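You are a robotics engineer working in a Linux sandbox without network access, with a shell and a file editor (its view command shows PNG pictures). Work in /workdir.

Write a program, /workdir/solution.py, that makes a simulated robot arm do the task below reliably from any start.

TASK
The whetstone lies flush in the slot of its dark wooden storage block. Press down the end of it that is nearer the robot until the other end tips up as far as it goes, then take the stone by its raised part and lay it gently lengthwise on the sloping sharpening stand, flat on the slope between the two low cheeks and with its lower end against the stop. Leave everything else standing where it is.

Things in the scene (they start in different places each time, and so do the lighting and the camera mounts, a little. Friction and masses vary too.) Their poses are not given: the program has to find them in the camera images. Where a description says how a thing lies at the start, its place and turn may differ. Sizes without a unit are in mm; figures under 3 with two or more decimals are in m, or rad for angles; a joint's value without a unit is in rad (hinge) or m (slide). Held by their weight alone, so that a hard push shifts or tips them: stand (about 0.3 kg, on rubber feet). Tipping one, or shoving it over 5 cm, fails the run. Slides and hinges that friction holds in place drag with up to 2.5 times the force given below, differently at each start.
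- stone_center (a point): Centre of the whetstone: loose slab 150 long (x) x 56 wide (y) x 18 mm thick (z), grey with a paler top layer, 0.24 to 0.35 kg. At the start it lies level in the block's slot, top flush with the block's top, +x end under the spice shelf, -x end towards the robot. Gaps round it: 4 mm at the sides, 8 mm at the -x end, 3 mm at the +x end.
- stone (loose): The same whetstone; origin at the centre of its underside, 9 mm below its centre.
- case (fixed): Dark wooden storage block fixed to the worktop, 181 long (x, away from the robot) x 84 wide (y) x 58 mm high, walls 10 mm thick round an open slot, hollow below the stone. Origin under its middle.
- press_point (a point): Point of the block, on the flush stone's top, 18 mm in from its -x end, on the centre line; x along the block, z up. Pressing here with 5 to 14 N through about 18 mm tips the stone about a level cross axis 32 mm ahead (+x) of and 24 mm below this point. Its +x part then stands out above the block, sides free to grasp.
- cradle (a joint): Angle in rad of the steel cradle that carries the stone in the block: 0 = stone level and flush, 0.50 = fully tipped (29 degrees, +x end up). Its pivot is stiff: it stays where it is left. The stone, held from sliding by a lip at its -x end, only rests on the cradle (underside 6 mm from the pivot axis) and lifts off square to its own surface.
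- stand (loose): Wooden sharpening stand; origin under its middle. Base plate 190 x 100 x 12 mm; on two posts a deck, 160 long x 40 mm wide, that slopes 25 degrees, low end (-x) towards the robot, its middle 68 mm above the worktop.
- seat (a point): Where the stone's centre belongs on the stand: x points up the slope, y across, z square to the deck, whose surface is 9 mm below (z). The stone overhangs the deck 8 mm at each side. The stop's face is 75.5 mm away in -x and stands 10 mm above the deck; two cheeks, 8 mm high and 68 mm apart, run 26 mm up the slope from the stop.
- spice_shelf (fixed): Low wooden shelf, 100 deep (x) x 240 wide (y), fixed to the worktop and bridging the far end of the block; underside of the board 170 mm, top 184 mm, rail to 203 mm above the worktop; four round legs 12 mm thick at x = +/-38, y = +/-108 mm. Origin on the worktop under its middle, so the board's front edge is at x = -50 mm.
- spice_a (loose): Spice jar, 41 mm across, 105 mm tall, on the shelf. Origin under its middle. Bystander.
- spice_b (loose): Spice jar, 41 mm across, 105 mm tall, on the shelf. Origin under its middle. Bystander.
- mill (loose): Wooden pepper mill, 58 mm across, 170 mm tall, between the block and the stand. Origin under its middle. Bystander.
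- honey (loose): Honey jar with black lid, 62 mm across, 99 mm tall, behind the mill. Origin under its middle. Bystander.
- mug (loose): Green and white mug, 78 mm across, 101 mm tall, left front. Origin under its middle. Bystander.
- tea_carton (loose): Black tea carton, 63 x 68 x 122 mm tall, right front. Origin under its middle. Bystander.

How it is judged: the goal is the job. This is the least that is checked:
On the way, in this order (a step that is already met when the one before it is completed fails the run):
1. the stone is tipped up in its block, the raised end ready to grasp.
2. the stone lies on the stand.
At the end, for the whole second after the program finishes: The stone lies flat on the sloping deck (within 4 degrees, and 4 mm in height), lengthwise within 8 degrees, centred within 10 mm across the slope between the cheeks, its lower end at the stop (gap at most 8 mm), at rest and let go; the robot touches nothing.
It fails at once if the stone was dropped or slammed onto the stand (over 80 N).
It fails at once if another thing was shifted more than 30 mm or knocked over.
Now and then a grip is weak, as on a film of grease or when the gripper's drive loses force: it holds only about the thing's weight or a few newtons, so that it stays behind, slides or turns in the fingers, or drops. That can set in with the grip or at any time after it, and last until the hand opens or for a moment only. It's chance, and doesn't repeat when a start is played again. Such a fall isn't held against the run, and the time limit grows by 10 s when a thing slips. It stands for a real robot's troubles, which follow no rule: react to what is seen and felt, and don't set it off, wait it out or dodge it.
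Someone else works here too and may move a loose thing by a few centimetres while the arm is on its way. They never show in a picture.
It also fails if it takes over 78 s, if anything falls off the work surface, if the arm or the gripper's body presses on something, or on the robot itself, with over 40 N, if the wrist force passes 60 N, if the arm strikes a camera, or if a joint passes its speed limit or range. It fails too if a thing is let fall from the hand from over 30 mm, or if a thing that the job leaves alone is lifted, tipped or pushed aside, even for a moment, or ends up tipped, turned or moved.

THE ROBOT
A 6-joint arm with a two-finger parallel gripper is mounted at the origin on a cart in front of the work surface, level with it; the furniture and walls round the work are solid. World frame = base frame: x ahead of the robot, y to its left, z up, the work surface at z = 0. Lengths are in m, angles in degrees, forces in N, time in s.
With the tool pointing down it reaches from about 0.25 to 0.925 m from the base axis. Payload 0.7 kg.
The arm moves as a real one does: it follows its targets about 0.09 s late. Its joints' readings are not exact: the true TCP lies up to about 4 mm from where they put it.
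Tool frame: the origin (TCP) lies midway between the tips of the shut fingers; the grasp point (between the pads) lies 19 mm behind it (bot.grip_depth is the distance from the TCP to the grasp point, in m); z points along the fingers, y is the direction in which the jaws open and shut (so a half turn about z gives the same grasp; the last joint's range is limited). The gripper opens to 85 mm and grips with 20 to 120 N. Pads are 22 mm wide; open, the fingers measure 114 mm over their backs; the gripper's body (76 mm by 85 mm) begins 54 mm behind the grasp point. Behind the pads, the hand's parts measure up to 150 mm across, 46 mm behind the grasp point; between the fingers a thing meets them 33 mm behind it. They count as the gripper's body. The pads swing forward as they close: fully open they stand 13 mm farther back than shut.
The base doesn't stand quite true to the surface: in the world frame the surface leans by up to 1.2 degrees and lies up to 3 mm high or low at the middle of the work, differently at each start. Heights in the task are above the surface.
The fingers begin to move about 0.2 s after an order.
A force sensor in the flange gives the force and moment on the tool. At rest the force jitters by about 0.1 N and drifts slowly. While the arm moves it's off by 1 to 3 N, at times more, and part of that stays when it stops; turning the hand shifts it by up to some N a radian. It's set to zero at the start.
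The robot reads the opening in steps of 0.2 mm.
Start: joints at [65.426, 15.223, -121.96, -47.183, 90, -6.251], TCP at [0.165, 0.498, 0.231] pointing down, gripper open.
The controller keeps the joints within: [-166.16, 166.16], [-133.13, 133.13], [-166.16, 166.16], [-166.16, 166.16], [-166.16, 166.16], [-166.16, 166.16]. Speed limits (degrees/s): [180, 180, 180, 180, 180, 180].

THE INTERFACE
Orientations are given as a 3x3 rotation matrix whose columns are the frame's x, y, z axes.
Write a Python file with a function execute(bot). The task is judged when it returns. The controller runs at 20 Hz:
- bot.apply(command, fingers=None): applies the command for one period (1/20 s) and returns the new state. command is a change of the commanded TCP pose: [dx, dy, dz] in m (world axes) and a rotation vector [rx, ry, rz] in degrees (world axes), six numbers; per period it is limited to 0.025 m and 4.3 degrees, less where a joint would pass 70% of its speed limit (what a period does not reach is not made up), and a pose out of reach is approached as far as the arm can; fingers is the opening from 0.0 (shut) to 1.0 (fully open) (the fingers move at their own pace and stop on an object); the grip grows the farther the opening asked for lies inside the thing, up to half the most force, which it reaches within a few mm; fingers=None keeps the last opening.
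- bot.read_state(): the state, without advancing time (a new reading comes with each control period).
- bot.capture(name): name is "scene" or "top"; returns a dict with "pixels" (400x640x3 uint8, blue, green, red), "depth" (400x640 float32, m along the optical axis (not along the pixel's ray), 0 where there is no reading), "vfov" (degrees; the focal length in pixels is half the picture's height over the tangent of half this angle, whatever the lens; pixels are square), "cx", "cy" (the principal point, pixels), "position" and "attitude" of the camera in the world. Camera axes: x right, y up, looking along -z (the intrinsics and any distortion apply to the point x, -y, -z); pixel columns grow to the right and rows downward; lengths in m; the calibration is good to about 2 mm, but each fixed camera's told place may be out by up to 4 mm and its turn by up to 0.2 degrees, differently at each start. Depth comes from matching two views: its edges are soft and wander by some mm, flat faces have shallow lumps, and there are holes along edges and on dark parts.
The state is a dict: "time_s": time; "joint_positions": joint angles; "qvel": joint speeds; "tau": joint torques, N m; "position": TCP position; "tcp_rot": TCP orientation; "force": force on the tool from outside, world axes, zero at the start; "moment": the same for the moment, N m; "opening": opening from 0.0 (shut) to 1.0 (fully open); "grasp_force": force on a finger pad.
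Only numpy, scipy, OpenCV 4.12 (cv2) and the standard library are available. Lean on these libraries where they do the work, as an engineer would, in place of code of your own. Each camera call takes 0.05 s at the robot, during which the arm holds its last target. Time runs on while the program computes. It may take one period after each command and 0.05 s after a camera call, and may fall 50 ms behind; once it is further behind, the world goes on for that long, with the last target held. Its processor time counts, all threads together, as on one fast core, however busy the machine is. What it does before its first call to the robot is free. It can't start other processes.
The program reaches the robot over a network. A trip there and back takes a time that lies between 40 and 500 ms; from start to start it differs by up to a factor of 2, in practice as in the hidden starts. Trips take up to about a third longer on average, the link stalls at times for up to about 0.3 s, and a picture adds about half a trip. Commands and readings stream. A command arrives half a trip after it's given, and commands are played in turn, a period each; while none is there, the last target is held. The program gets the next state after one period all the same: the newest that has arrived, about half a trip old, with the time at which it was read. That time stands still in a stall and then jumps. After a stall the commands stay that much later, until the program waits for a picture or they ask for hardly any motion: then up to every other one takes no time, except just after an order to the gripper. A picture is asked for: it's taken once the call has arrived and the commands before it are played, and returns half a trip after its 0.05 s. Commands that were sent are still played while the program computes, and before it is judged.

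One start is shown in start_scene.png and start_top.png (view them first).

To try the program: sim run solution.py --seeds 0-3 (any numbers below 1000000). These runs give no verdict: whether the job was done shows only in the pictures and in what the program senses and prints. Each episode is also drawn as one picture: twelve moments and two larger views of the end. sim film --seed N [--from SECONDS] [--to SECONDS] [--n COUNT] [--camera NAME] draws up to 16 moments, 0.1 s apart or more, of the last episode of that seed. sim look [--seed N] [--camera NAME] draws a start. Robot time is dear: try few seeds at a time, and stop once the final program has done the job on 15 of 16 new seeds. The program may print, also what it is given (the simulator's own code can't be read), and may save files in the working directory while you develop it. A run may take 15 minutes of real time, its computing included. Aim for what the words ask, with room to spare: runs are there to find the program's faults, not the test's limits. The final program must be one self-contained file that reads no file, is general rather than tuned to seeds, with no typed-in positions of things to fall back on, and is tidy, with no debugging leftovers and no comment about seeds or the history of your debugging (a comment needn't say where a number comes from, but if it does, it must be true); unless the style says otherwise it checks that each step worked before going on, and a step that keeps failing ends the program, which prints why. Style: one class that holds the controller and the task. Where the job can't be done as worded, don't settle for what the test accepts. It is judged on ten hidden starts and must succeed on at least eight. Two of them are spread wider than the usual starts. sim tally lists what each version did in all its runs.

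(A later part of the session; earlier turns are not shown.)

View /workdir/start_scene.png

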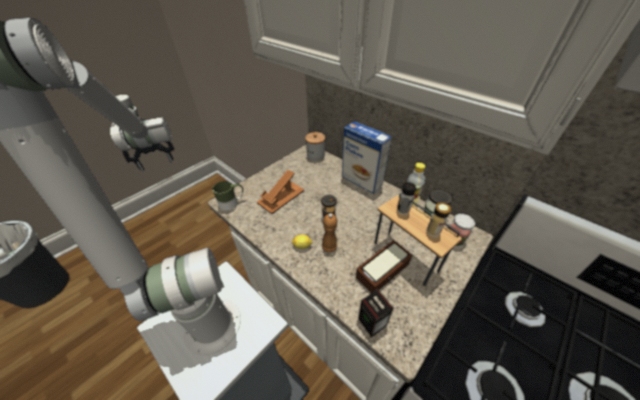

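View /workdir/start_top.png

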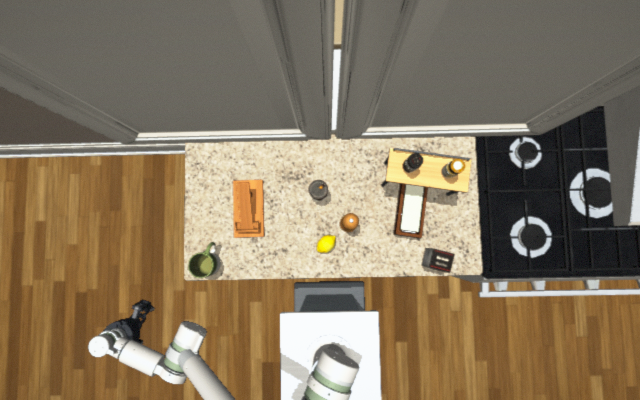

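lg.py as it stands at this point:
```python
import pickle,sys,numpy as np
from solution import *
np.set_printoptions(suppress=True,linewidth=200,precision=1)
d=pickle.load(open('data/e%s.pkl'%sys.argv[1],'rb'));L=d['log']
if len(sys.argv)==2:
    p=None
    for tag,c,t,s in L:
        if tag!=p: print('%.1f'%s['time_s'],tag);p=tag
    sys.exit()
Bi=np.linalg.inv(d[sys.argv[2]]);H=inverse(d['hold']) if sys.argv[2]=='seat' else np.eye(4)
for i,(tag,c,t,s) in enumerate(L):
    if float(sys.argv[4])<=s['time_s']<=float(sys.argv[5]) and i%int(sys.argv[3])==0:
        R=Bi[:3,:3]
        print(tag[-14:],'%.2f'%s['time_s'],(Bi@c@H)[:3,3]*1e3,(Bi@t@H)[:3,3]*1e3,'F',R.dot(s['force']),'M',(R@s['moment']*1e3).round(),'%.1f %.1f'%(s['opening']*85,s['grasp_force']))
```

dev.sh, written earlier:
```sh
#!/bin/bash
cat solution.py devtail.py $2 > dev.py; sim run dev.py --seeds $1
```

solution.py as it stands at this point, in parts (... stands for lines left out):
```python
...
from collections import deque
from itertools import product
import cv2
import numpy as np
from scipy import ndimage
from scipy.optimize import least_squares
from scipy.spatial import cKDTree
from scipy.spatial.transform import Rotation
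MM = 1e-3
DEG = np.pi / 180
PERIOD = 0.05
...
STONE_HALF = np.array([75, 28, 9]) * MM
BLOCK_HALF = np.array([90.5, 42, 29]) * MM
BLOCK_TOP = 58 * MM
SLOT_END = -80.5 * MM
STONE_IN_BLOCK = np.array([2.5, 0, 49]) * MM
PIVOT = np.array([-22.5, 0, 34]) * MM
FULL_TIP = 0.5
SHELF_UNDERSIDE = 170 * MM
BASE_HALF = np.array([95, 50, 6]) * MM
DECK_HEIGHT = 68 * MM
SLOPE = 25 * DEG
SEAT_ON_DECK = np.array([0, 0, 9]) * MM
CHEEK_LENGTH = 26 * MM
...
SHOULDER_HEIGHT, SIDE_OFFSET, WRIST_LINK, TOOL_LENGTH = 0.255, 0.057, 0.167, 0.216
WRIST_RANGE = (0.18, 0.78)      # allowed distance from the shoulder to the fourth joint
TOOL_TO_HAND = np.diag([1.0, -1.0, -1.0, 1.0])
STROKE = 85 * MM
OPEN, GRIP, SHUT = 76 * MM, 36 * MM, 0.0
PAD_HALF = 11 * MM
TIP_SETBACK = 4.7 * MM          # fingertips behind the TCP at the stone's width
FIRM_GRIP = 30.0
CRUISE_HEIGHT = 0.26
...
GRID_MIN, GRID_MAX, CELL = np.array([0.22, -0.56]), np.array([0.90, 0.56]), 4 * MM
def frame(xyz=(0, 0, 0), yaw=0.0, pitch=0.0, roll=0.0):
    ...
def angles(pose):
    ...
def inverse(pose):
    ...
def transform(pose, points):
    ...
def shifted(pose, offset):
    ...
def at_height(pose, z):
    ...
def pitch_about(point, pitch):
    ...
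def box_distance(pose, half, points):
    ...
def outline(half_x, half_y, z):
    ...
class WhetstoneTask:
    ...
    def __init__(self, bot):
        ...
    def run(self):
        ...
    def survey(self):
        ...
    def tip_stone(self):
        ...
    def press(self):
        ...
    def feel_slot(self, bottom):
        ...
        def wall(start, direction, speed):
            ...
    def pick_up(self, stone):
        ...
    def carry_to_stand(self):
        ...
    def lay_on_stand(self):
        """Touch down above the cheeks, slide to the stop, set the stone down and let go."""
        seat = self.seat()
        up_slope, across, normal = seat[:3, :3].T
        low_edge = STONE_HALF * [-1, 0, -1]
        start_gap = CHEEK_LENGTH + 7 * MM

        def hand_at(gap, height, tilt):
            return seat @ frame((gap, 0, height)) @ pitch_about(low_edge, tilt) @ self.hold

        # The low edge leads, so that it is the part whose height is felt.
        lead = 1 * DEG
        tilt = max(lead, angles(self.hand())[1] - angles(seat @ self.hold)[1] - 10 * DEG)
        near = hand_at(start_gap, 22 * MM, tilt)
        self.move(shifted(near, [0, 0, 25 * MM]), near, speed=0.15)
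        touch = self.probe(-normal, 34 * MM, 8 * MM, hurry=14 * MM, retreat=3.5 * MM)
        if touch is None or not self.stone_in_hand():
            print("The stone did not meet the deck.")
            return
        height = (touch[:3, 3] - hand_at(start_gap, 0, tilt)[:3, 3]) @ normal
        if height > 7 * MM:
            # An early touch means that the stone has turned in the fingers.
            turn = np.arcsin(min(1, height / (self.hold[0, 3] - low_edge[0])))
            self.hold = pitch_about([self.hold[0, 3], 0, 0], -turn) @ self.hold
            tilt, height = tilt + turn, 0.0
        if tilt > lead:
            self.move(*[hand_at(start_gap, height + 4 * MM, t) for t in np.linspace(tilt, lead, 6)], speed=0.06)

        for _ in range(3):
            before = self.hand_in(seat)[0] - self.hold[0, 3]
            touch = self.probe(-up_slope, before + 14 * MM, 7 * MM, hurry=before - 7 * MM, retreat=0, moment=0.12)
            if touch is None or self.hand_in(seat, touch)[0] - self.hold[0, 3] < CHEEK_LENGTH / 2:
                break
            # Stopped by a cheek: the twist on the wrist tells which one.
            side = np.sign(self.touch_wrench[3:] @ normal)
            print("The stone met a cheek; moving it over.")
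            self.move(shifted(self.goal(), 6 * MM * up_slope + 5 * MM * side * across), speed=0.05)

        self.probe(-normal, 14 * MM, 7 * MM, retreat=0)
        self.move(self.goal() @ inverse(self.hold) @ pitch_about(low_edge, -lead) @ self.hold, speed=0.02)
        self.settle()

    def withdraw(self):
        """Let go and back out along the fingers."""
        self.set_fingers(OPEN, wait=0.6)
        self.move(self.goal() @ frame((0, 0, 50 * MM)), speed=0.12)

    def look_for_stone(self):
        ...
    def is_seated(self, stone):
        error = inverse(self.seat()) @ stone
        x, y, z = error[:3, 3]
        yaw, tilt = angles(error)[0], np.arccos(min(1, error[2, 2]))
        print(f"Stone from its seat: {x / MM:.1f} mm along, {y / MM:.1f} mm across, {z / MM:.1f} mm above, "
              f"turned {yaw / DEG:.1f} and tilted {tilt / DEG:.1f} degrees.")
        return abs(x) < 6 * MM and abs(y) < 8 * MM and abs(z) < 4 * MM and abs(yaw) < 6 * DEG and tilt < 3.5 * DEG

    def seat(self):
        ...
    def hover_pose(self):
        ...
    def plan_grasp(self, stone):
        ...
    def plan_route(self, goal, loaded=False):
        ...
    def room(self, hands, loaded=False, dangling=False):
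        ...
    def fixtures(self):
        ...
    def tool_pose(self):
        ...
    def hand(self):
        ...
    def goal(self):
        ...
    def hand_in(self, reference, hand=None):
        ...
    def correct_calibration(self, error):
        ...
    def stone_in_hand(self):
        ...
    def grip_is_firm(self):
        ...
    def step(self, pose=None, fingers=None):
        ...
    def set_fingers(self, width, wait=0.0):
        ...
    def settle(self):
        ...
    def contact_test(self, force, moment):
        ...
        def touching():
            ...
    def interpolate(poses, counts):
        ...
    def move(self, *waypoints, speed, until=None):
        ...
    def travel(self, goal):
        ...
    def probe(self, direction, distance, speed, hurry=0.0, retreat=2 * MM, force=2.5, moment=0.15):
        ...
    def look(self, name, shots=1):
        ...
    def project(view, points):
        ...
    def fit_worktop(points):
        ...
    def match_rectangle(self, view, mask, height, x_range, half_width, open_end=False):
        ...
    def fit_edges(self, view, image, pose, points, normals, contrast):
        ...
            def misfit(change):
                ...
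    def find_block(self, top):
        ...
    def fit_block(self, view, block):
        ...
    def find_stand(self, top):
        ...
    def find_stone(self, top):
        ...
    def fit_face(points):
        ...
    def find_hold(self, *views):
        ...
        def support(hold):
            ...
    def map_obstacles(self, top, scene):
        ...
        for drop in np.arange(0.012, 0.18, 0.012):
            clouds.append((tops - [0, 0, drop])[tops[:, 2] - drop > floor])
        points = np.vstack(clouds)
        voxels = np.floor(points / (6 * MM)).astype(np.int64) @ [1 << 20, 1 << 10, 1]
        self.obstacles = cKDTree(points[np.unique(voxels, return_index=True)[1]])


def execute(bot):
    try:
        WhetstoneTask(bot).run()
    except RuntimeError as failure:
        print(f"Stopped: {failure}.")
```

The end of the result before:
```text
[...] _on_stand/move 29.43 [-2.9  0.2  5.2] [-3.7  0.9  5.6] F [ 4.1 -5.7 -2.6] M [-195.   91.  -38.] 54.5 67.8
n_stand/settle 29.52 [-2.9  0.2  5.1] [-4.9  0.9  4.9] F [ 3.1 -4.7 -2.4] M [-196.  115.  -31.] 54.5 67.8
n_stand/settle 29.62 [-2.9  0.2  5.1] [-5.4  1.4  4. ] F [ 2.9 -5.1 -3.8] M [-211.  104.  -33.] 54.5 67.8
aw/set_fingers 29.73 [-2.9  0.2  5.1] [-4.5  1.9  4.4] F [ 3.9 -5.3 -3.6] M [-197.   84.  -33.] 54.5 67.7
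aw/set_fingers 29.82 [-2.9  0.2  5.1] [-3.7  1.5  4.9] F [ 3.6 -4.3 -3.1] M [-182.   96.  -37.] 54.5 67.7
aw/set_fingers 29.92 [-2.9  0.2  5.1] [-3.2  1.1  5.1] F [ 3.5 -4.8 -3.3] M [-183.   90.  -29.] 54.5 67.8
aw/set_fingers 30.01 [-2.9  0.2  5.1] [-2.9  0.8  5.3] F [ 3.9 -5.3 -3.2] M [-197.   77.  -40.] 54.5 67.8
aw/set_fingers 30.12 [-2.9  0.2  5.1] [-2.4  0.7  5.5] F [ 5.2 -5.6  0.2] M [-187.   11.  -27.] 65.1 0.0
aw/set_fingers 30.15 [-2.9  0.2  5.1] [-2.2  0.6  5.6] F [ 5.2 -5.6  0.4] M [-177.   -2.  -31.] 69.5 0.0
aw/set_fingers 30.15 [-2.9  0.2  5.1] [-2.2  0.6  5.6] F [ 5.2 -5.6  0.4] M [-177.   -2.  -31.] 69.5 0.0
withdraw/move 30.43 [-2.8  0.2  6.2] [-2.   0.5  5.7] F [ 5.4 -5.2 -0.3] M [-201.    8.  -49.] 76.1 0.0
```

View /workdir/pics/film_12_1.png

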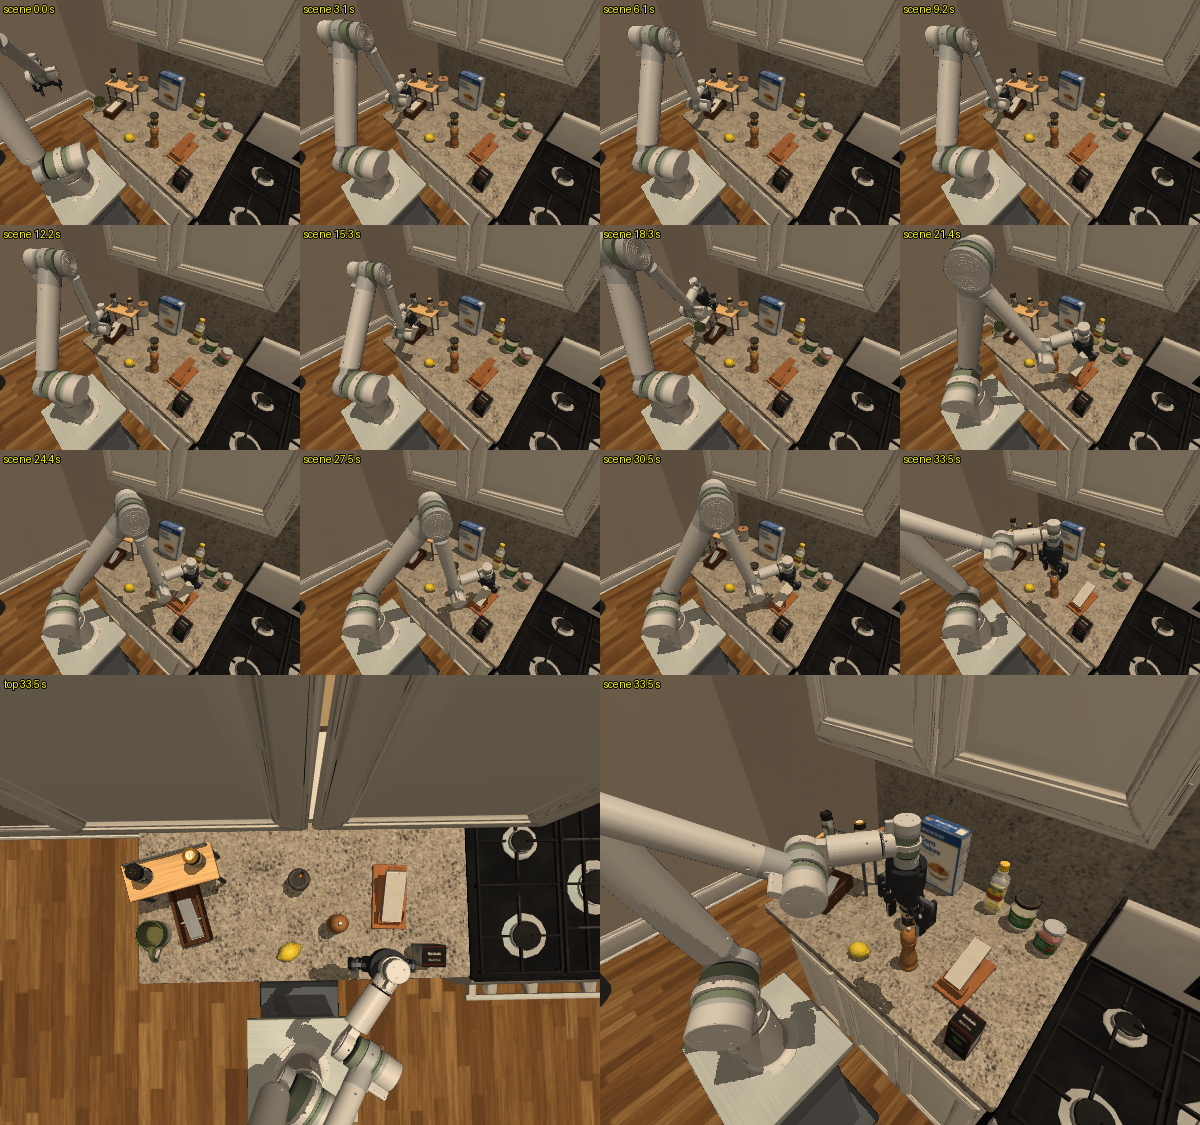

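```bash
cd /workdir; python3 - <<'E'
s=open('solution.py').read()
a=s.index("        self.probe(-normal, 14 * MM, 7 * MM, retreat=0)");b=s.index("    def withdraw")
s=s[:a]+'''        # Lower the leading edge onto the deck, then the rest of the stone about that edge.
        def pressing(force):
            return lambda: (self.wrenches[-1] - self.rest_wrench)[:3] @ normal > force

        self.move(shifted(self.goal(), -9 * MM * normal), speed=6 * MM, until=pressing(1.8))
        self.settle()
        self.contact_test(0, 0)
        self.move(self.goal() @ inverse(self.hold) @ pitch_about(low_edge, -lead - 3 * DEG) @ self.hold,
                  speed=6 * MM, until=pressing(2.5))

'''+s[b:]
s=s.replace("before + 14 * MM, 7 * MM, hurry=before - 7 * MM, retreat=0, moment=0.12)","before + 14 * MM, 7 * MM, hurry=before - 7 * MM, retreat=0.5 * MM, moment=0.11)")
s=s.replace('''        yaw, tilt = angles(error)[0], np.arccos(min(1, error[2, 2]))
''','''        yaw, pitch, roll = angles(error) / DEG
''').replace('''f"turned {yaw / DEG:.1f} and tilted {tilt / DEG:.1f} degrees.")''','''f"yaw {yaw:.1f}, pitch {pitch:.1f}, roll {roll:.1f} degrees.")''').replace("abs(yaw) < 6 * DEG and tilt < 3.5 * DEG","abs(yaw) < 6 and abs(pitch) < 3.5 and abs(roll) < 6")
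open('solution.py','w').write(s)
E
cat >> devtail.py <<'E'
def _wd(s):
    e=inverse(s.seat())@s.hand()@inverse(s.hold);print('  release',(e[:3,3]*1e3).round(1),(angles(e)/DEG).round(1),'t',round(s.state['time_s'],1));WhetstoneTask.withdraw(s)
Dev.withdraw=_wd
E
sed -i 's/^def execute(bot):/np.set_printoptions(suppress=True,legacy="1.25")\ndef execute(bot):/' devtail.py; ./dev.sh 2-7
```

```text
seed 2: ran (18.67 s, 0.8 s of it while the program computed)
  peaks (forces smoothed over 0.04 s; joint_speed as a share of its limit): {'wrist_N': 19.3, 'joint_speed': 0.42}
  printed:
    LOG 60756
      stand (array([500.5, 328.7]), -12.9) t 0.0
      cal [ 0.   0.  -4.3] t 5.5
      cal [ 1.9 -0.2  0. ] t 12.2
    Tipped the stone by 33 degrees.
      grasp [ 31.   0. -14.] [ 0. -8.  0.] room 1.25 stone [ 454. -226.   59.] [-17.  29.   0.] t 12.7
    Stopped: there is no free way for the hand
seed 3: ran (32.97 s, 0.55 s of it while the program computed)
  peaks (forces smoothed over 0.04 s; joint_speed as a share of its limit): {'wrist_N': 25.8, 'joint_speed': 0.55}; upsets: ['stand was moved 25 mm at 18.9 s']
  printed:
    LOG 116
      stand (array([ 514.1, -210.5]), -9.6) t 0.0
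      cal [0.  0.  0.8] t 4.3
      cal [0.9 4.2 0. ] t 11.5
    Tipped the stone by 34 degrees.
      grasp [ 31.   0. -14.] [ 0. -8.  0.] room 1.25 stone [436. 188.  59.] [ 9. 29.  0.] t 12.1
      stand (array([ 500.9, -189.5]), -9.5) t 19.8
      touch [33.2  0.3  1.8] [ 0.16 -0.28  2.38  0.05  0.29 -0.02] t 23.4
      touch [-1.7  0.3  5.9] [ 2.36  0.04 -0.37  0.02 -0.21 -0.05] t 26.8
      release [-2.5 -0.5  1.6] [-0.   0.1 -0. ] t 28.6
      stand (array([ 500.4, -188.9]), -9.7) t 31.1
    Stone from its seat: 1.8 mm along, -0.9 mm across, 0.6 mm above, yaw 1.0, pitch 1.4, roll 5.4 degrees.
    The stone lies on the stand.
seed 4: ran (32.4 s, 0.35 s of it while the program computed)
  peaks (forces smoothed over 0.04 s; joint_speed as a share of its limit): {'wrist_N': 24.7, 'joint_speed': 0.42}
  printed:
    LOG 35759
      stand (array([577.8, 185. ]), -9.7) t 0.0
      cal [0.  0.  7.9] t 4.7
      cal [4.8 3.3 0. ] t 11.7
    Tipped the stone by 32 degrees.
      grasp [ 31.   0. -14.] [ 0. -8.  0.] room 1.25 stone [ 561. -201.   59.] [-12.  29.   0.] t 12.3
      stand (array([577.8, 185.4]), -9.9) t 19.5
      touch [33.2  0.3  3.9] [ 0.77 -0.34  1.99 -0.07  0.25  0.05] t 22.7
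      touch [-4.8  0.3  8. ] [ 0.64  0.1  -0.49 -0.01 -0.2   0.04] t 26.4
      release [-5.7  1.7  3.8] [ 0.1  0.6 -0. ] t 28.0
      stand (array([576.7, 185.3]), -9.7) t 30.6
    Stone from its seat: 1.0 mm along, 3.5 mm across, -0.7 mm above, yaw -0.1, pitch 0.3, roll -4.7 degrees.
    The stone lies on the stand.
seed 5: ran (31.07 s, 0.2 s of it while the program computed)
  peaks (forces smoothed over 0.04 s; joint_speed as a share of its limit): {'wrist_N': 35.81, 'joint_speed': 0.38}
  printed:
    LOG 18841
      stand (array([ 481.4, -245.9]), -13.1) t 0.0
      cal [0.  0.  2.2] t 4.1
      probe none
    Stopped: the fingers found no wall in the block's slot
seed 6: ran (59.71 s, 0.7 s of it while the program computed)
  peaks (forces smoothed over 0.04 s; joint_speed as a share of its limit): {'wrist_N': 30.69, 'joint_speed': 0.45}
  printed:
    LOG 26797
      stand (array([481.8, 335.2]), -4.6) t 0.0
      cal [0.  0.  1.6] t 4.9
      cal [-0.2  4.   0. ] t 12.0
    Tipped the stone by 34 degrees.
      grasp [ 31.   0. -14.] [ 0. -8.  0.] room 1.25 stone [ 461. -150.   59.] [-10.  29.   0.] t 12.5
      stand (array([481.8, 335.6]), -5.0) t 20.7
      touch [33.2  0.3  4.1] [ 0.63 -0.64  1.2  -0.08  0.18  0.07] t 23.9
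      touch [-2.6  0.3  8.1] [ 1.95  0.01  0.37 -0.04 -0.23  0.08] t 27.3
      release [-3.5  2.   3.5] [ 0.   0.4 -0. ] t 29.0
      stand (array([480.7, 335.8]), -4.8) t 31.7
    Stone from its seat: 1.1 mm along, 6.8 mm across, -2.7 mm above, yaw 1.9, pitch -1.8, roll -22.0 degrees.
    The stone is not seated; taking it again.
      grasp [ -1.   0. -14.] [ 0. -8.  0.] room 2.04 stone [480. 343.  74.] [ -3.  23. -23.] t 31.7
      stand (array([481.4, 339.7]), -4.1) t 37.6
      touch [33.4  0.4 10.2] [ 1.41  0.29  2.88 -0.05  0.13  0.01] t 40.1
      touch [33.2  0.7  6.4] [ 0.56 -0.2   0.51 -0.1  -0.06  0.02] t 41.0
    The stone met a cheek; moving it over.
      touch [40.1  5.2  5.8] [ 0.45  0.41 -1.73  0.1  -0.07 -0.01] t 42.0
    The stone met a cheek; moving it over.
      touch [13.   0.3  5.8] [ 1.86 -0.15  0.7   0.01 -0.32  0.03] t 45.0
    The stone met a cheek; moving it over.
      release [12.6  2.5  5. ] [0.1 0.6 0. ] t 46.4
      stand (array([491.5, 345.4]), 0.2) t 49.2
    Stone from its seat: 0.3 mm along, 4.9 mm across, -3.6 mm above, yaw -4.0, pitch 0.4, roll -22.9 degrees.
    The stone is not seated; taking it again.
      grasp [ -1.   0. -14.] [ 0. -8.  0.] room 1.71 stone [489. 350.  73.] [ -4.  25. -21.] t 49.2
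    The grip failed while lifting.
      release [12.2  2.5 14. ] [ -3.9   1.1 -22.9] t 55.1
      stand (array([493.7, 359.1]), 6.2) t 58.0
    Stone from its seat: 3.9 mm along, -6.5 mm across, 0.1 mm above, yaw -5.2, pitch 0.3, roll -0.1 degrees.
    The stone lies on the stand.
seed 7: ran (31.87 s, 0.57 s of it while the program computed)
  peaks (forces smoothed over 0.04 s; joint_speed as a share of its limit): {'wrist_N': 23.04, 'joint_speed': 0.57}
  printed:
    LOG 17202
      stand (array([ 459.8, -209.1]), 9.3) t 0.0
      cal [0. 0. 1.] t 3.9
      cal [2.7 3.6 0. ] t 11.0
    Tipped the stone by 33 degrees.
      grasp [ 31.   0. -14.] [ 0. -8.  0.] room 1.25 stone [446. 299.  59.] [22. 29.  0.] t 11.4
      stand (array([ 459.4, -209.7]), 9.6) t 19.5
      touch [33.2  0.2  2.7] [-0.38  0.27  2.26  0.08  0.2  -0.06] t 23.0
      touch [0.1 0.3 6.6] [ 1.76  0.31  0.29  0.02 -0.22 -0.02] t 26.0
      release [-0.6  0.6  2.1] [0.  0.3 0. ] t 27.6
      stand (array([ 459.5, -209.6]), 9.3) t 30.1
    Stone from its seat: 0.7 mm along, 0.1 mm across, -0.8 mm above, yaw 0.5, pitch -0.5, roll 3.6 degrees.
    The stone lies on the stand.
seed 2 drawn, picture: /workdir/pics/film_18_2.png
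seed 3 drawn, picture: /workdir/pics/film_18_3.png
seed 4 drawn, picture: /workdir/pics/film_18_4.png
seed 5 drawn, picture: /workdir/pics/film_18_5.png
seed 6 drawn, picture: /workdir/pics/film_18_6.png
seed 7 drawn, picture: /workdir/pics/film_18_7.png
6 run
```

```bash
cd /workdir; python3 lg.py 60756 | tail -8; python3 lg.py 18841;python3 lg.py 18841 B 3 4 32 | head -70
cat > fs.py <<'E'
import pickle,sys
from solution import *
class B:
    def __init__(s,st): s.st=st
    def read_state(s): return s.st
    def capture(s,n): return s.q.pop(0)
def load(k):
    d=pickle.load(open('data/e%s.pkl'%k,'rb'));b=B(d['log'][0][3]);t=WhetstoneTask(b);b.q=[x[1] for x in d['shots'][:3]];t.survey();t.to_world=d['to_world'];return d,b,t
def view(d,b,t,*i):
    b.q=[d['shots'][j][1] for j in i];t.state=d['shots'][i[0]][2];return t.look(d['shots'][i[0]][0],len(i))
if __name__=='__main__':
  tiles=[]
  for k in sys.argv[1:]:
    d,b,t=load(k);v=view(d,b,t,5,6);t.stand=t.find_stand(v);c=t.project(v,t.seat()[:3,3])[0].astype(int)-40
    h=transform(inverse(t.seat()),v['points'])[...,2]-.009
    z=cv2.applyColorMap(np.clip((h+.02)/.03*255,0,255).astype(np.uint8),cv2.COLORMAP_TURBO);z[v['depth']==0]=0
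    tiles.append(np.vstack([cv2.resize(im[c[1]:c[1]+80,c[0]+12:c[0]+68].astype(np.uint8),None,fx=6,fy=6,interpolation=cv2.INTER_NEAREST) for im in(v['colour'],z)]))
  cv2.imwrite('a.png',np.hstack(tiles))
E
python3 fs.py 116 35759 26797 17202 2
```

View /workdir/a.png

```text
12.2 tip_stone/move
12.8 pick_up/set_fingers
12.8 pick_up/travel/move
13.4 pick_up/settle
13.7 pick_up/move
14.6 pick_up/settle
14.8 pick_up/set_fingers
15.7 pick_up/move
0.9 tip_stone/set_fingers
0.9 tip_stone/travel/move
2.6 tip_stone/probe/probe/settle
3.0 tip_stone/probe/probe
4.1 tip_stone/press
6.9 tip_stone/feel_slot/move
7.2 tip_stone/feel_slot/probe/probe/settle
7.4 tip_stone/feel_slot/probe/probe
7.7 tip_stone/feel_slot/move
8.2 tip_stone/feel_slot/probe/probe/settle
9.7 tip_stone/feel_slot/probe/probe
ne/probe/probe 4.02 [-58.   -0.   57.4] [-57.7   0.3  60.2] F [ 0.6 -2.3  6.5] M [-133.  263.  -18.] 0.0 3.3
ip_stone/press 4.15 [-58.6   0.3  56.9] [-57.    0.3  57.3] F [-2.  -2.7 10.9] M [-164.  577.  -21.] 0.0 5.4
ip_stone/press 4.32 [-60.3   0.3  55.4] [-57.1   0.3  57.3] F [ 1.7 -2.1  8.4] M [ -98. -147.  -22.] 0.0 4.0
ip_stone/press 4.47 [-61.4   0.3  53.8] [-58.1   0.3  57.2] F [ 4.7 -1.2  7. ] M [ -66. -594.  -72.] 0.0 2.9
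ip_stone/press 4.62 [-62.4   0.3  52.1] [-59.1   0.5  56.1] F [ 4.8 -3.   7.4] M [-302. -537.  -59.] 0.0 3.2
ip_stone/press 4.77 [-63.3   0.3  50.4] [-60.3   0.5  54.4] F [ 3.3 -3.   7. ] M [-322. -471.  -62.] 0.0 3.3
ip_stone/press 4.92 [-64.2   0.3  48.6] [-61.4   0.5  52.6] F [ 3.  -2.5  6.8] M [-296. -342.  -45.] -0.0 3.3
ip_stone/press 5.07 [-65.    0.3  46.7] [-62.4   0.5  50.7] F [ 3.2 -1.7  7.6] M [-177. -292.  -80.] -0.0 3.3
ip_stone/press 5.22 [-65.7   0.3  44.8] [-63.5   0.5  48.7] F [ 2.4 -2.5  8.1] M [-155. -163.  -55.] -0.0 3.2
ip_stone/press 5.36 [-66.2   0.3  42.9] [-64.4   0.6  46.8] F [ 2.5 -1.9  6.8] M [-185. -114.  -51.] -0.0 3.2
ip_stone/press 5.51 [-66.2   0.3  42.1] [-65.2   0.6  44.7] F [ 1.2 -3.   6.7] M [-216.    9.  -23.] -0.0 3.2
ip_stone/press 5.67 [-66.3   0.3  41.3] [-65.6   0.6  43.3] F [ 0.6 -2.8  6.1] M [-207.  114.  -22.] -0.0 3.2
ip_stone/press 5.80 [-66.5   0.3  40.5] [-65.8   0.6  42.6] F [ 0.6 -3.   6.8] M [-206.  159.  -18.] -0.0 3.2
ip_stone/press 5.97 [-66.7   0.3  39.7] [-66.    0.6  41.8] F [ 0.8 -2.1  6.8] M [-147.  106.  -59.] -0.0 3.1
ip_stone/press 6.12 [-66.9   0.3  38.9] [-66.3   0.6  40.9] F [ 1.2 -2.   5.9] M [-137.   83.  -54.] -0.0 3.0
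ip_stone/press 6.27 [-67.    0.3  38.1] [-66.3   0.6  40.2] F [-0.1 -1.9  8.4] M [-162.  301.  -42.] -0.0 4.4
ip_stone/press 6.41 [-67.4   0.3  37.3] [-66.3   0.6  40. ] F [-2.6 -2.5 14.1] M [-196.  719.  -45.] -0.0 7.3
ip_stone/press 6.57 [-65.2   0.6  43.8] [-66.2   0.6  39.8] F [-4.  -2.5 19.1] M [-240.  983.  -66.] -0.0 9.8
ip_stone/press 6.72 [-65.2   0.6  43.8] [-67.3   0.7  40.1] F [14.3 -1.6 -9.8] M [  -71. -3096.   -58.] -0.0 8.9
feel_slot/move 6.87 [-65.2   1.5  43.9] [-67.4   0.8  41.2] F [12.1 -1.3 -8.1] M [  -44. -2012.   -50.] -0.0 4.8
feel_slot/move 7.02 [-65.2   6.5  44.4] [-67.3   0.9  41.2] F [11.  -7.6 -5.5] M [-1139. -1791.    31.] 0.0 4.3
e/probe/settle 7.17 [-65.2   9.   44.7] [-67.3   4.4  41.8] F [ 7.5 -7.3  0.3] M [-1209. -1268.    48.] 0.0 3.1
e/probe/settle 7.31 [-65.2   9.   44.7] [-67.4   7.8  42.2] F [ 7.5 -7.7 -0.5] M [-1188. -1226.    60.] 0.0 3.0
ot/probe/probe 7.47 [-65.2  10.5  44.7] [-67.4   8.   42.2] F [ 7.7 -8.1 -0.2] M [-1224. -1222.    58.] 0.0 3.0
ot/probe/probe 7.62 [-65.2   6.2  44.7] [-67.4   8.9  42.2] F [ 6.9 -7.9  0.6] M [-1080. -1126.    52.] 0.0 2.8
feel_slot/move 7.77 [-65.2   0.9  44.7] [-67.4  10.1  42.2] F [ 5.8 -0.6  1.2] M [ 138. -751.  -34.] -0.0 1.7
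feel_slot/move 7.92 [-65.2 -11.5  44.7] [-66.6   5.4  42.6] F [ 2.7 -1.6 -0.1] M [-60. -74. -30.] 0.0 0.0
feel_slot/move 8.05 [-65.2 -22.2  44.7] [-66.   -5.5  43.6] F [ 3.8 -1.5 -0.1] M [ -86. -136.  -41.] 0.0 0.0
e/probe/settle 8.22 [-65.2 -24.8  44.7] [-65.7 -16.1  44.4] F [ 2.7 25.8 -2. ] M [4926. -285.   -7.] -0.0 14.0
e/probe/settle 8.37 [-65.2 -24.8  44.7] [-65.8 -16.2  44.4] F [ 4.4 34.2 -2.1] M [6371. -485.   -6.] -0.0 17.8
e/probe/settle 8.52 [-65.2 -24.8  44.7] [-65.8 -16.2  44.4] F [ 4.5 34.3 -2.2] M [6372. -490.  -23.] -0.0 17.7
e/probe/settle 8.66 [-65.2 -24.8  44.7] [-65.8 -16.2  44.4] F [ 4.2 34.5 -2.4] M [6371. -492.  -26.] -0.0 17.7
e/probe/settle 8.82 [-65.2 -24.8  44.7] [-65.8 -16.2  44.4] F [ 4.4 34.2 -1.9] M [6364. -499.  -20.] -0.0 17.7
e/probe/settle 8.96 [-65.2 -24.8  44.7] [-65.8 -16.2  44.5] F [ 4.3 34.3 -2. ] M [6370. -482.  -19.] -0.0 17.7
e/probe/settle 9.11 [-65.2 -24.8  44.7] [-65.8 -16.2  44.4] F [ 4.7 34.5 -2.1] M [6368. -490.  -22.] -0.0 17.7
e/probe/settle 9.27 [-65.2 -24.8  44.7] [-65.8 -16.2  44.4] F [ 4.7 34.3 -1.9] M [6362. -490.  -18.] -0.0 17.7
e/probe/settle 9.42 [-65.2 -24.8  44.7] [-65.8 -16.2  44.4] F [ 4.9 34.1 -1.7] M [6377. -497.  -22.] -0.0 17.7
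e/probe/settle 9.57 [-65.2 -24.8  44.7] [-65.8 -16.2  44.4] F [ 4.5 34.4 -2. ] M [6368. -481.  -18.] -0.0 17.7
ot/probe/probe 9.71 [-65.2 -24.8  44.7] [-65.8 -16.2  44.4] F [ 4.6 34.4 -2.1] M [6369. -486.  -22.] -0.0 17.7
ot/probe/probe 9.86 [-65.2 -24.8  44.7] [-65.8 -16.2  44.4] F [ 4.7 34.2 -2.1] M [6361. -492.  -16.] -0.0 17.7
ot/probe/probe 10.02 [-65.2 -24.8  44.7] [-65.8 -16.2  44.4] F [ 4.5 34.3 -2.1] M [6363. -492.  -28.] -0.0 17.7
ot/probe/probe 10.16 [-65.2 -24.8  44.7] [-65.8 -16.2  44.4] F [ 4.5 34.  -2.1] M [6373. -499.  -23.] -0.0 17.7
ot/probe/probe 10.32 [-65.2 -24.8  44.7] [-65.8 -16.2  44.4] F [ 4.3 33.9 -2.2] M [6375. -497.  -19.] -0.0 17.7
ot/probe/probe 10.47 [-65.2 -24.8  44.7] [-65.8 -16.2  44.4] F [ 4.6 34.1 -2.2] M [6375. -501.  -17.] -0.0 17.7
ot/probe/probe 10.62 [-65.2 -24.8  44.7] [-65.8 -16.2  44.4] F [ 4.7 34.3 -2.2] M [6361. -493.  -20.] -0.0 17.7
ot/probe/probe 10.77 [-65.2 -24.8  44.7] [-65.8 -16.2  44.4] F [ 4.6 34.2 -2. ] M [6374. -488.  -19.] -0.0 17.7
ot/probe/probe 10.92 [-65.2 -24.8  44.7] [-65.8 -16.2  44.4] F [ 4.6 34.3 -2.1] M [6366. -497.  -31.] -0.0 17.7
ot/probe/probe 11.07 [-65.2 -24.8  44.7] [-65.8 -16.2  44.4] F [ 4.3 34.3 -2.3] M [6363. -495.  -13.] -0.0 17.7
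ot/probe/probe 11.21 [-65.2 -24.8  44.7] [-65.8 -16.2  44.4] F [ 4.6 34.1 -2.1] M [6363. -494.  -25.] -0.0 17.7
ot/probe/probe 11.37 [-65.2 -24.8  44.7] [-65.8 -16.2  44.5] F [ 4.5 34.1 -2.1] M [6361. -494.  -14.] -0.0 17.7
ot/probe/probe 11.51 [-65.2 -24.8  44.7] [-65.8 -16.2  44.4] F [ 4.5 34.3 -2.2] M [6370. -494.  -23.] -0.0 17.7
ot/probe/probe 11.67 [-65.2 -24.8  44.7] [-65.8 -16.2  44.4] F [ 4.8 34.2 -2.1] M [6368. -492.  -19.] -0.0 17.7
ot/probe/probe 11.82 [-65.2 -24.8  44.7] [-65.8 -16.2  44.4] F [ 4.5 33.9 -2.2] M [6365. -488.  -10.] -0.0 17.7
ot/probe/probe 11.97 [-65.2 -24.8  44.7] [-65.8 -16.2  44.4] F [ 4.5 34.  -2. ] M [6366. -504.  -18.] -0.0 17.7
ot/probe/probe 12.12 [-65.2 -24.8  44.7] [-65.8 -16.2  44.4] F [ 4.9 34.  -1.9] M [6358. -488.  -16.] -0.0 17.7
ot/probe/probe 12.26 [-65.2 -24.8  44.7] [-65.8 -16.2  44.4] F [ 4.3 34.2 -2.1] M [6372. -489.  -26.] -0.0 17.7
ot/probe/probe 12.41 [-65.2 -24.8  44.7] [-65.8 -16.2  44.4] F [ 4.4 34.  -2. ] M [6367. -495.  -20.] -0.0 17.7
ot/probe/probe 12.56 [-65.2 -24.8  44.7] [-65.8 -16.2  44.4] F [ 4.6 34.3 -2.3] M [6375. -491.  -18.] -0.0 17.7
ot/probe/probe 12.70 [-65.2 -24.8  44.7] [-65.8 -16.2  44.4] F [ 4.6 34.3 -2.1] M [6369. -488.  -19.] -0.0 17.7
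ot/probe/probe 12.86 [-65.2 -24.8  44.7] [-65.8 -16.2  44.4] F [ 4.2 34.  -2.2] M [6369. -477.  -28.] -0.0 17.7
ot/probe/probe 13.01 [-65.2 -24.8  44.7] [-65.8 -16.2  44.4] F [ 4.5 34.  -2.2] M [6370. -497.  -21.] -0.0 17.7
ot/probe/probe 13.16 [-65.2 -24.8  44.7] [-65.8 -16.2  44.4] F [ 4.7 34.2 -2.1] M [6371. -499.  -22.] -0.0 17.7
ot/probe/probe 13.30 [-65.2 -24.8  44.7] [-65.8 -16.2  44.4] F [ 4.5 34.1 -2.1] M [6362. -499.  -19.] -0.0 17.7
ot/probe/probe 13.45 [-65.2 -24.8  44.7] [-65.8 -16.2  44.4] F [ 4.6 34.2 -2.2] M [6367. -497.  -10.] -0.0 17.7
ot/probe/probe 13.61 [-65.2 -24.8  44.7] [-65.8 -16.2  44.4] F [ 4.6 34.1 -2.2] M [6360. -496.  -12.] -0.0 17.7
ot/probe/probe 13.77 [-65.2 -24.8  44.7] [-65.8 -16.2  44.4] F [ 4.4 34.2 -2.3] M [6362. -497.   -7.] -0.0 17.7
ot/probe/probe 13.92 [-65.2 -24.8  44.7] [-65.8 -16.2  44.4] F [ 4.6 34.3 -2.2] M [6354. -489.  -12.] -0.0 17.7
ot/probe/probe 14.06 [-65.2 -24.8  44.7] [-65.8 -16.2  44.4] F [ 4.6 33.9 -2.1] M [6355. -488.  -19.] -0.0 17.7
ot/probe/probe 14.21 [-65.2 -24.8  44.7] [-65.8 -16.2  44.4] F [ 4.5 34.2 -1.9] M [6361. -485.  -16.] -0.0 17.7
ot/probe/probe 14.36 [-65.2 -24.8  44.7] [-65.8 -16.2  44.4] F [ 4.5 34.1 -1.7] M [6363. -486.   -4.] -0.0 17.7
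Traceback (most recent call last):
  File "/workdir/lg.py", line 14, in <module>
    print(tag[-14:],'%.2f'%s['time_s'],(Bi@c@H)[:3,3]*1e3,(Bi@t@H)[:3,3]*1e3,'F',R.dot(s['force']),'M',(R@s['moment']*1e3).round(),'%.1f %.1f'%(s['opening']*85,s['grasp_force']))
    ~~~~~^^^^^^^^^^^^^^^^^^^^^^^^^^^^^^^^^^^^^^^^^^^^^^^^^^^^^^^^^^^^^^^^^^^^^^^^^^^^^^^^^^^^^^^^^^^^^^^^^^^^^^^^^^^^^^^^^^^^^^^^^^^^^^^^^^^^^^^^^^^^^^^^^^^^^^^^^^^^^^^^^^^^^^^^^
BrokenPipeError: [Errno 32] Broken pipe
```

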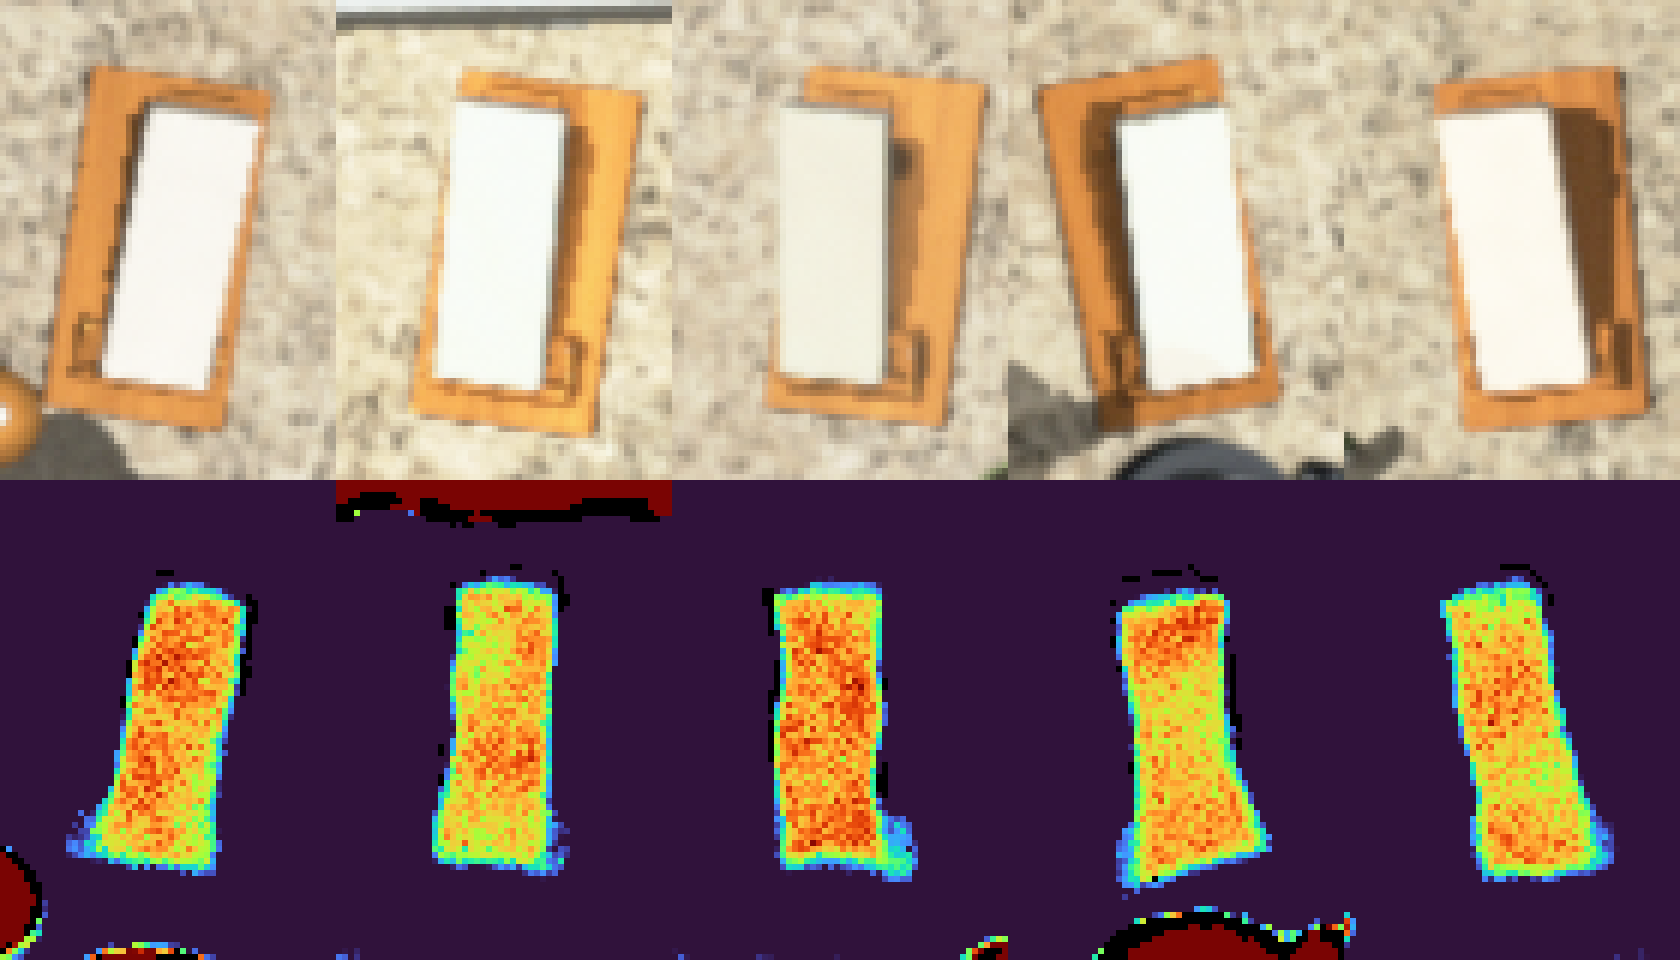

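```bash
cd /workdir; cat > rt.py <<'E'
from fs import *
np.set_printoptions(suppress=True,precision=3,linewidth=180)
d,b,t=load(60756);t.hold=d['hold'];t.target=t.to_world@d['log'][-1][1];s=t.goal();g=t.hover_pose()
print(s[:3,3],g[:3,3],t.room([s],True),t.room([g],True),t.room([g],True,True))
for z in np.arange(0,.2,.02): print(z,[round(t.room([shifted(s,[-bk,0,z])],True,dg),2) for bk in(0,.02,.05) for dg in(0,1)])
P=t.obstacles.data;Q=transform(inverse(t.block),P);print(Q[(abs(Q[:,1])<.08)&(Q[:,0]<.055)&(Q[:,0]>-.15)])
for z in (.2,.24,.28,.32):print(z,[round(t.room([at_height(p,z)],True,True),1) for p in t.interpolate([s,g],[12])])
E
python3 rt.py
```

```text
[ 0.488 -0.236  0.119] [0.471 0.335 0.2  ] 0.015543067319711435 31.491358916036035 11.122556131562563
0.0 [np.float64(0.02), np.float64(-8.28), np.float64(1.08), np.float64(-8.28), np.float64(2.55), np.float64(-8.28)]
0.02 [np.float64(0.09), np.float64(-3.28), np.float64(1.11), np.float64(-3.28), np.float64(2.63), np.float64(-3.28)]
0.04 [np.float64(0.03), np.float64(0.03), np.float64(1.08), np.float64(1.08), np.float64(2.53), np.float64(1.72)]
0.06 [np.float64(0.89), np.float64(0.89), np.float64(1.55), np.float64(1.55), np.float64(2.81), np.float64(2.81)]
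0.08 [np.float64(1.84), np.float64(0.88), np.float64(2.38), np.float64(1.95), np.float64(3.39), np.float64(3.39)]
0.1 [np.float64(2.76), np.float64(0.89), np.float64(3.36), np.float64(1.95), np.float64(29.56), np.float64(3.54)]
0.12 [np.float64(3.11), np.float64(0.9), np.float64(3.79), np.float64(1.96), np.float64(34.5), np.float64(3.55)]
0.14 [np.float64(3.15), np.float64(0.82), np.float64(3.82), np.float64(1.92), np.float64(39.45), np.float64(3.42)]
0.16 [np.float64(3.28), np.float64(0.99), np.float64(44.12), np.float64(1.99), np.float64(44.42), np.float64(3.45)]
0.18 [np.float64(3.71), np.float64(1.68), np.float64(49.12), np.float64(2.48), np.float64(49.39), np.float64(3.77)]
[]
0.2 [np.float64(0.9), np.float64(1.9), np.float64(2.7), np.float64(0.9), np.float64(-0.3), np.float64(-0.3), np.float64(0.4), np.float64(1.1), np.float64(3.1), np.float64(23.5), np.float64(3.5), np.float64(3.3), np.float64(11.1)]
0.24 [np.float64(0.9), np.float64(1.8), np.float64(2.7), np.float64(1.2), np.float64(-0.0), np.float64(0.0), np.float64(2.4), np.float64(2.9), np.float64(36.4), np.float64(28.6), np.float64(21.5), np.float64(18.9), np.float64(20.2)]
0.28 [np.float64(1.0), np.float64(1.7), np.float64(2.6), np.float64(2.7), np.float64(1.7), np.float64(1.8), np.float64(3.5), np.float64(46.4), np.float64(42.5), np.float64(34.8), np.float64(29.5), np.float64(28.0), np.float64(29.2)]
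0.32 [np.float64(2.7), np.float64(3.1), np.float64(3.7), np.float64(45.7), np.float64(51.0), np.float64(56.4), np.float64(56.4), np.float64(56.4), np.float64(48.4), np.float64(41.9), np.float64(37.9), np.float64(37.0), np.float64(38.3)]
```

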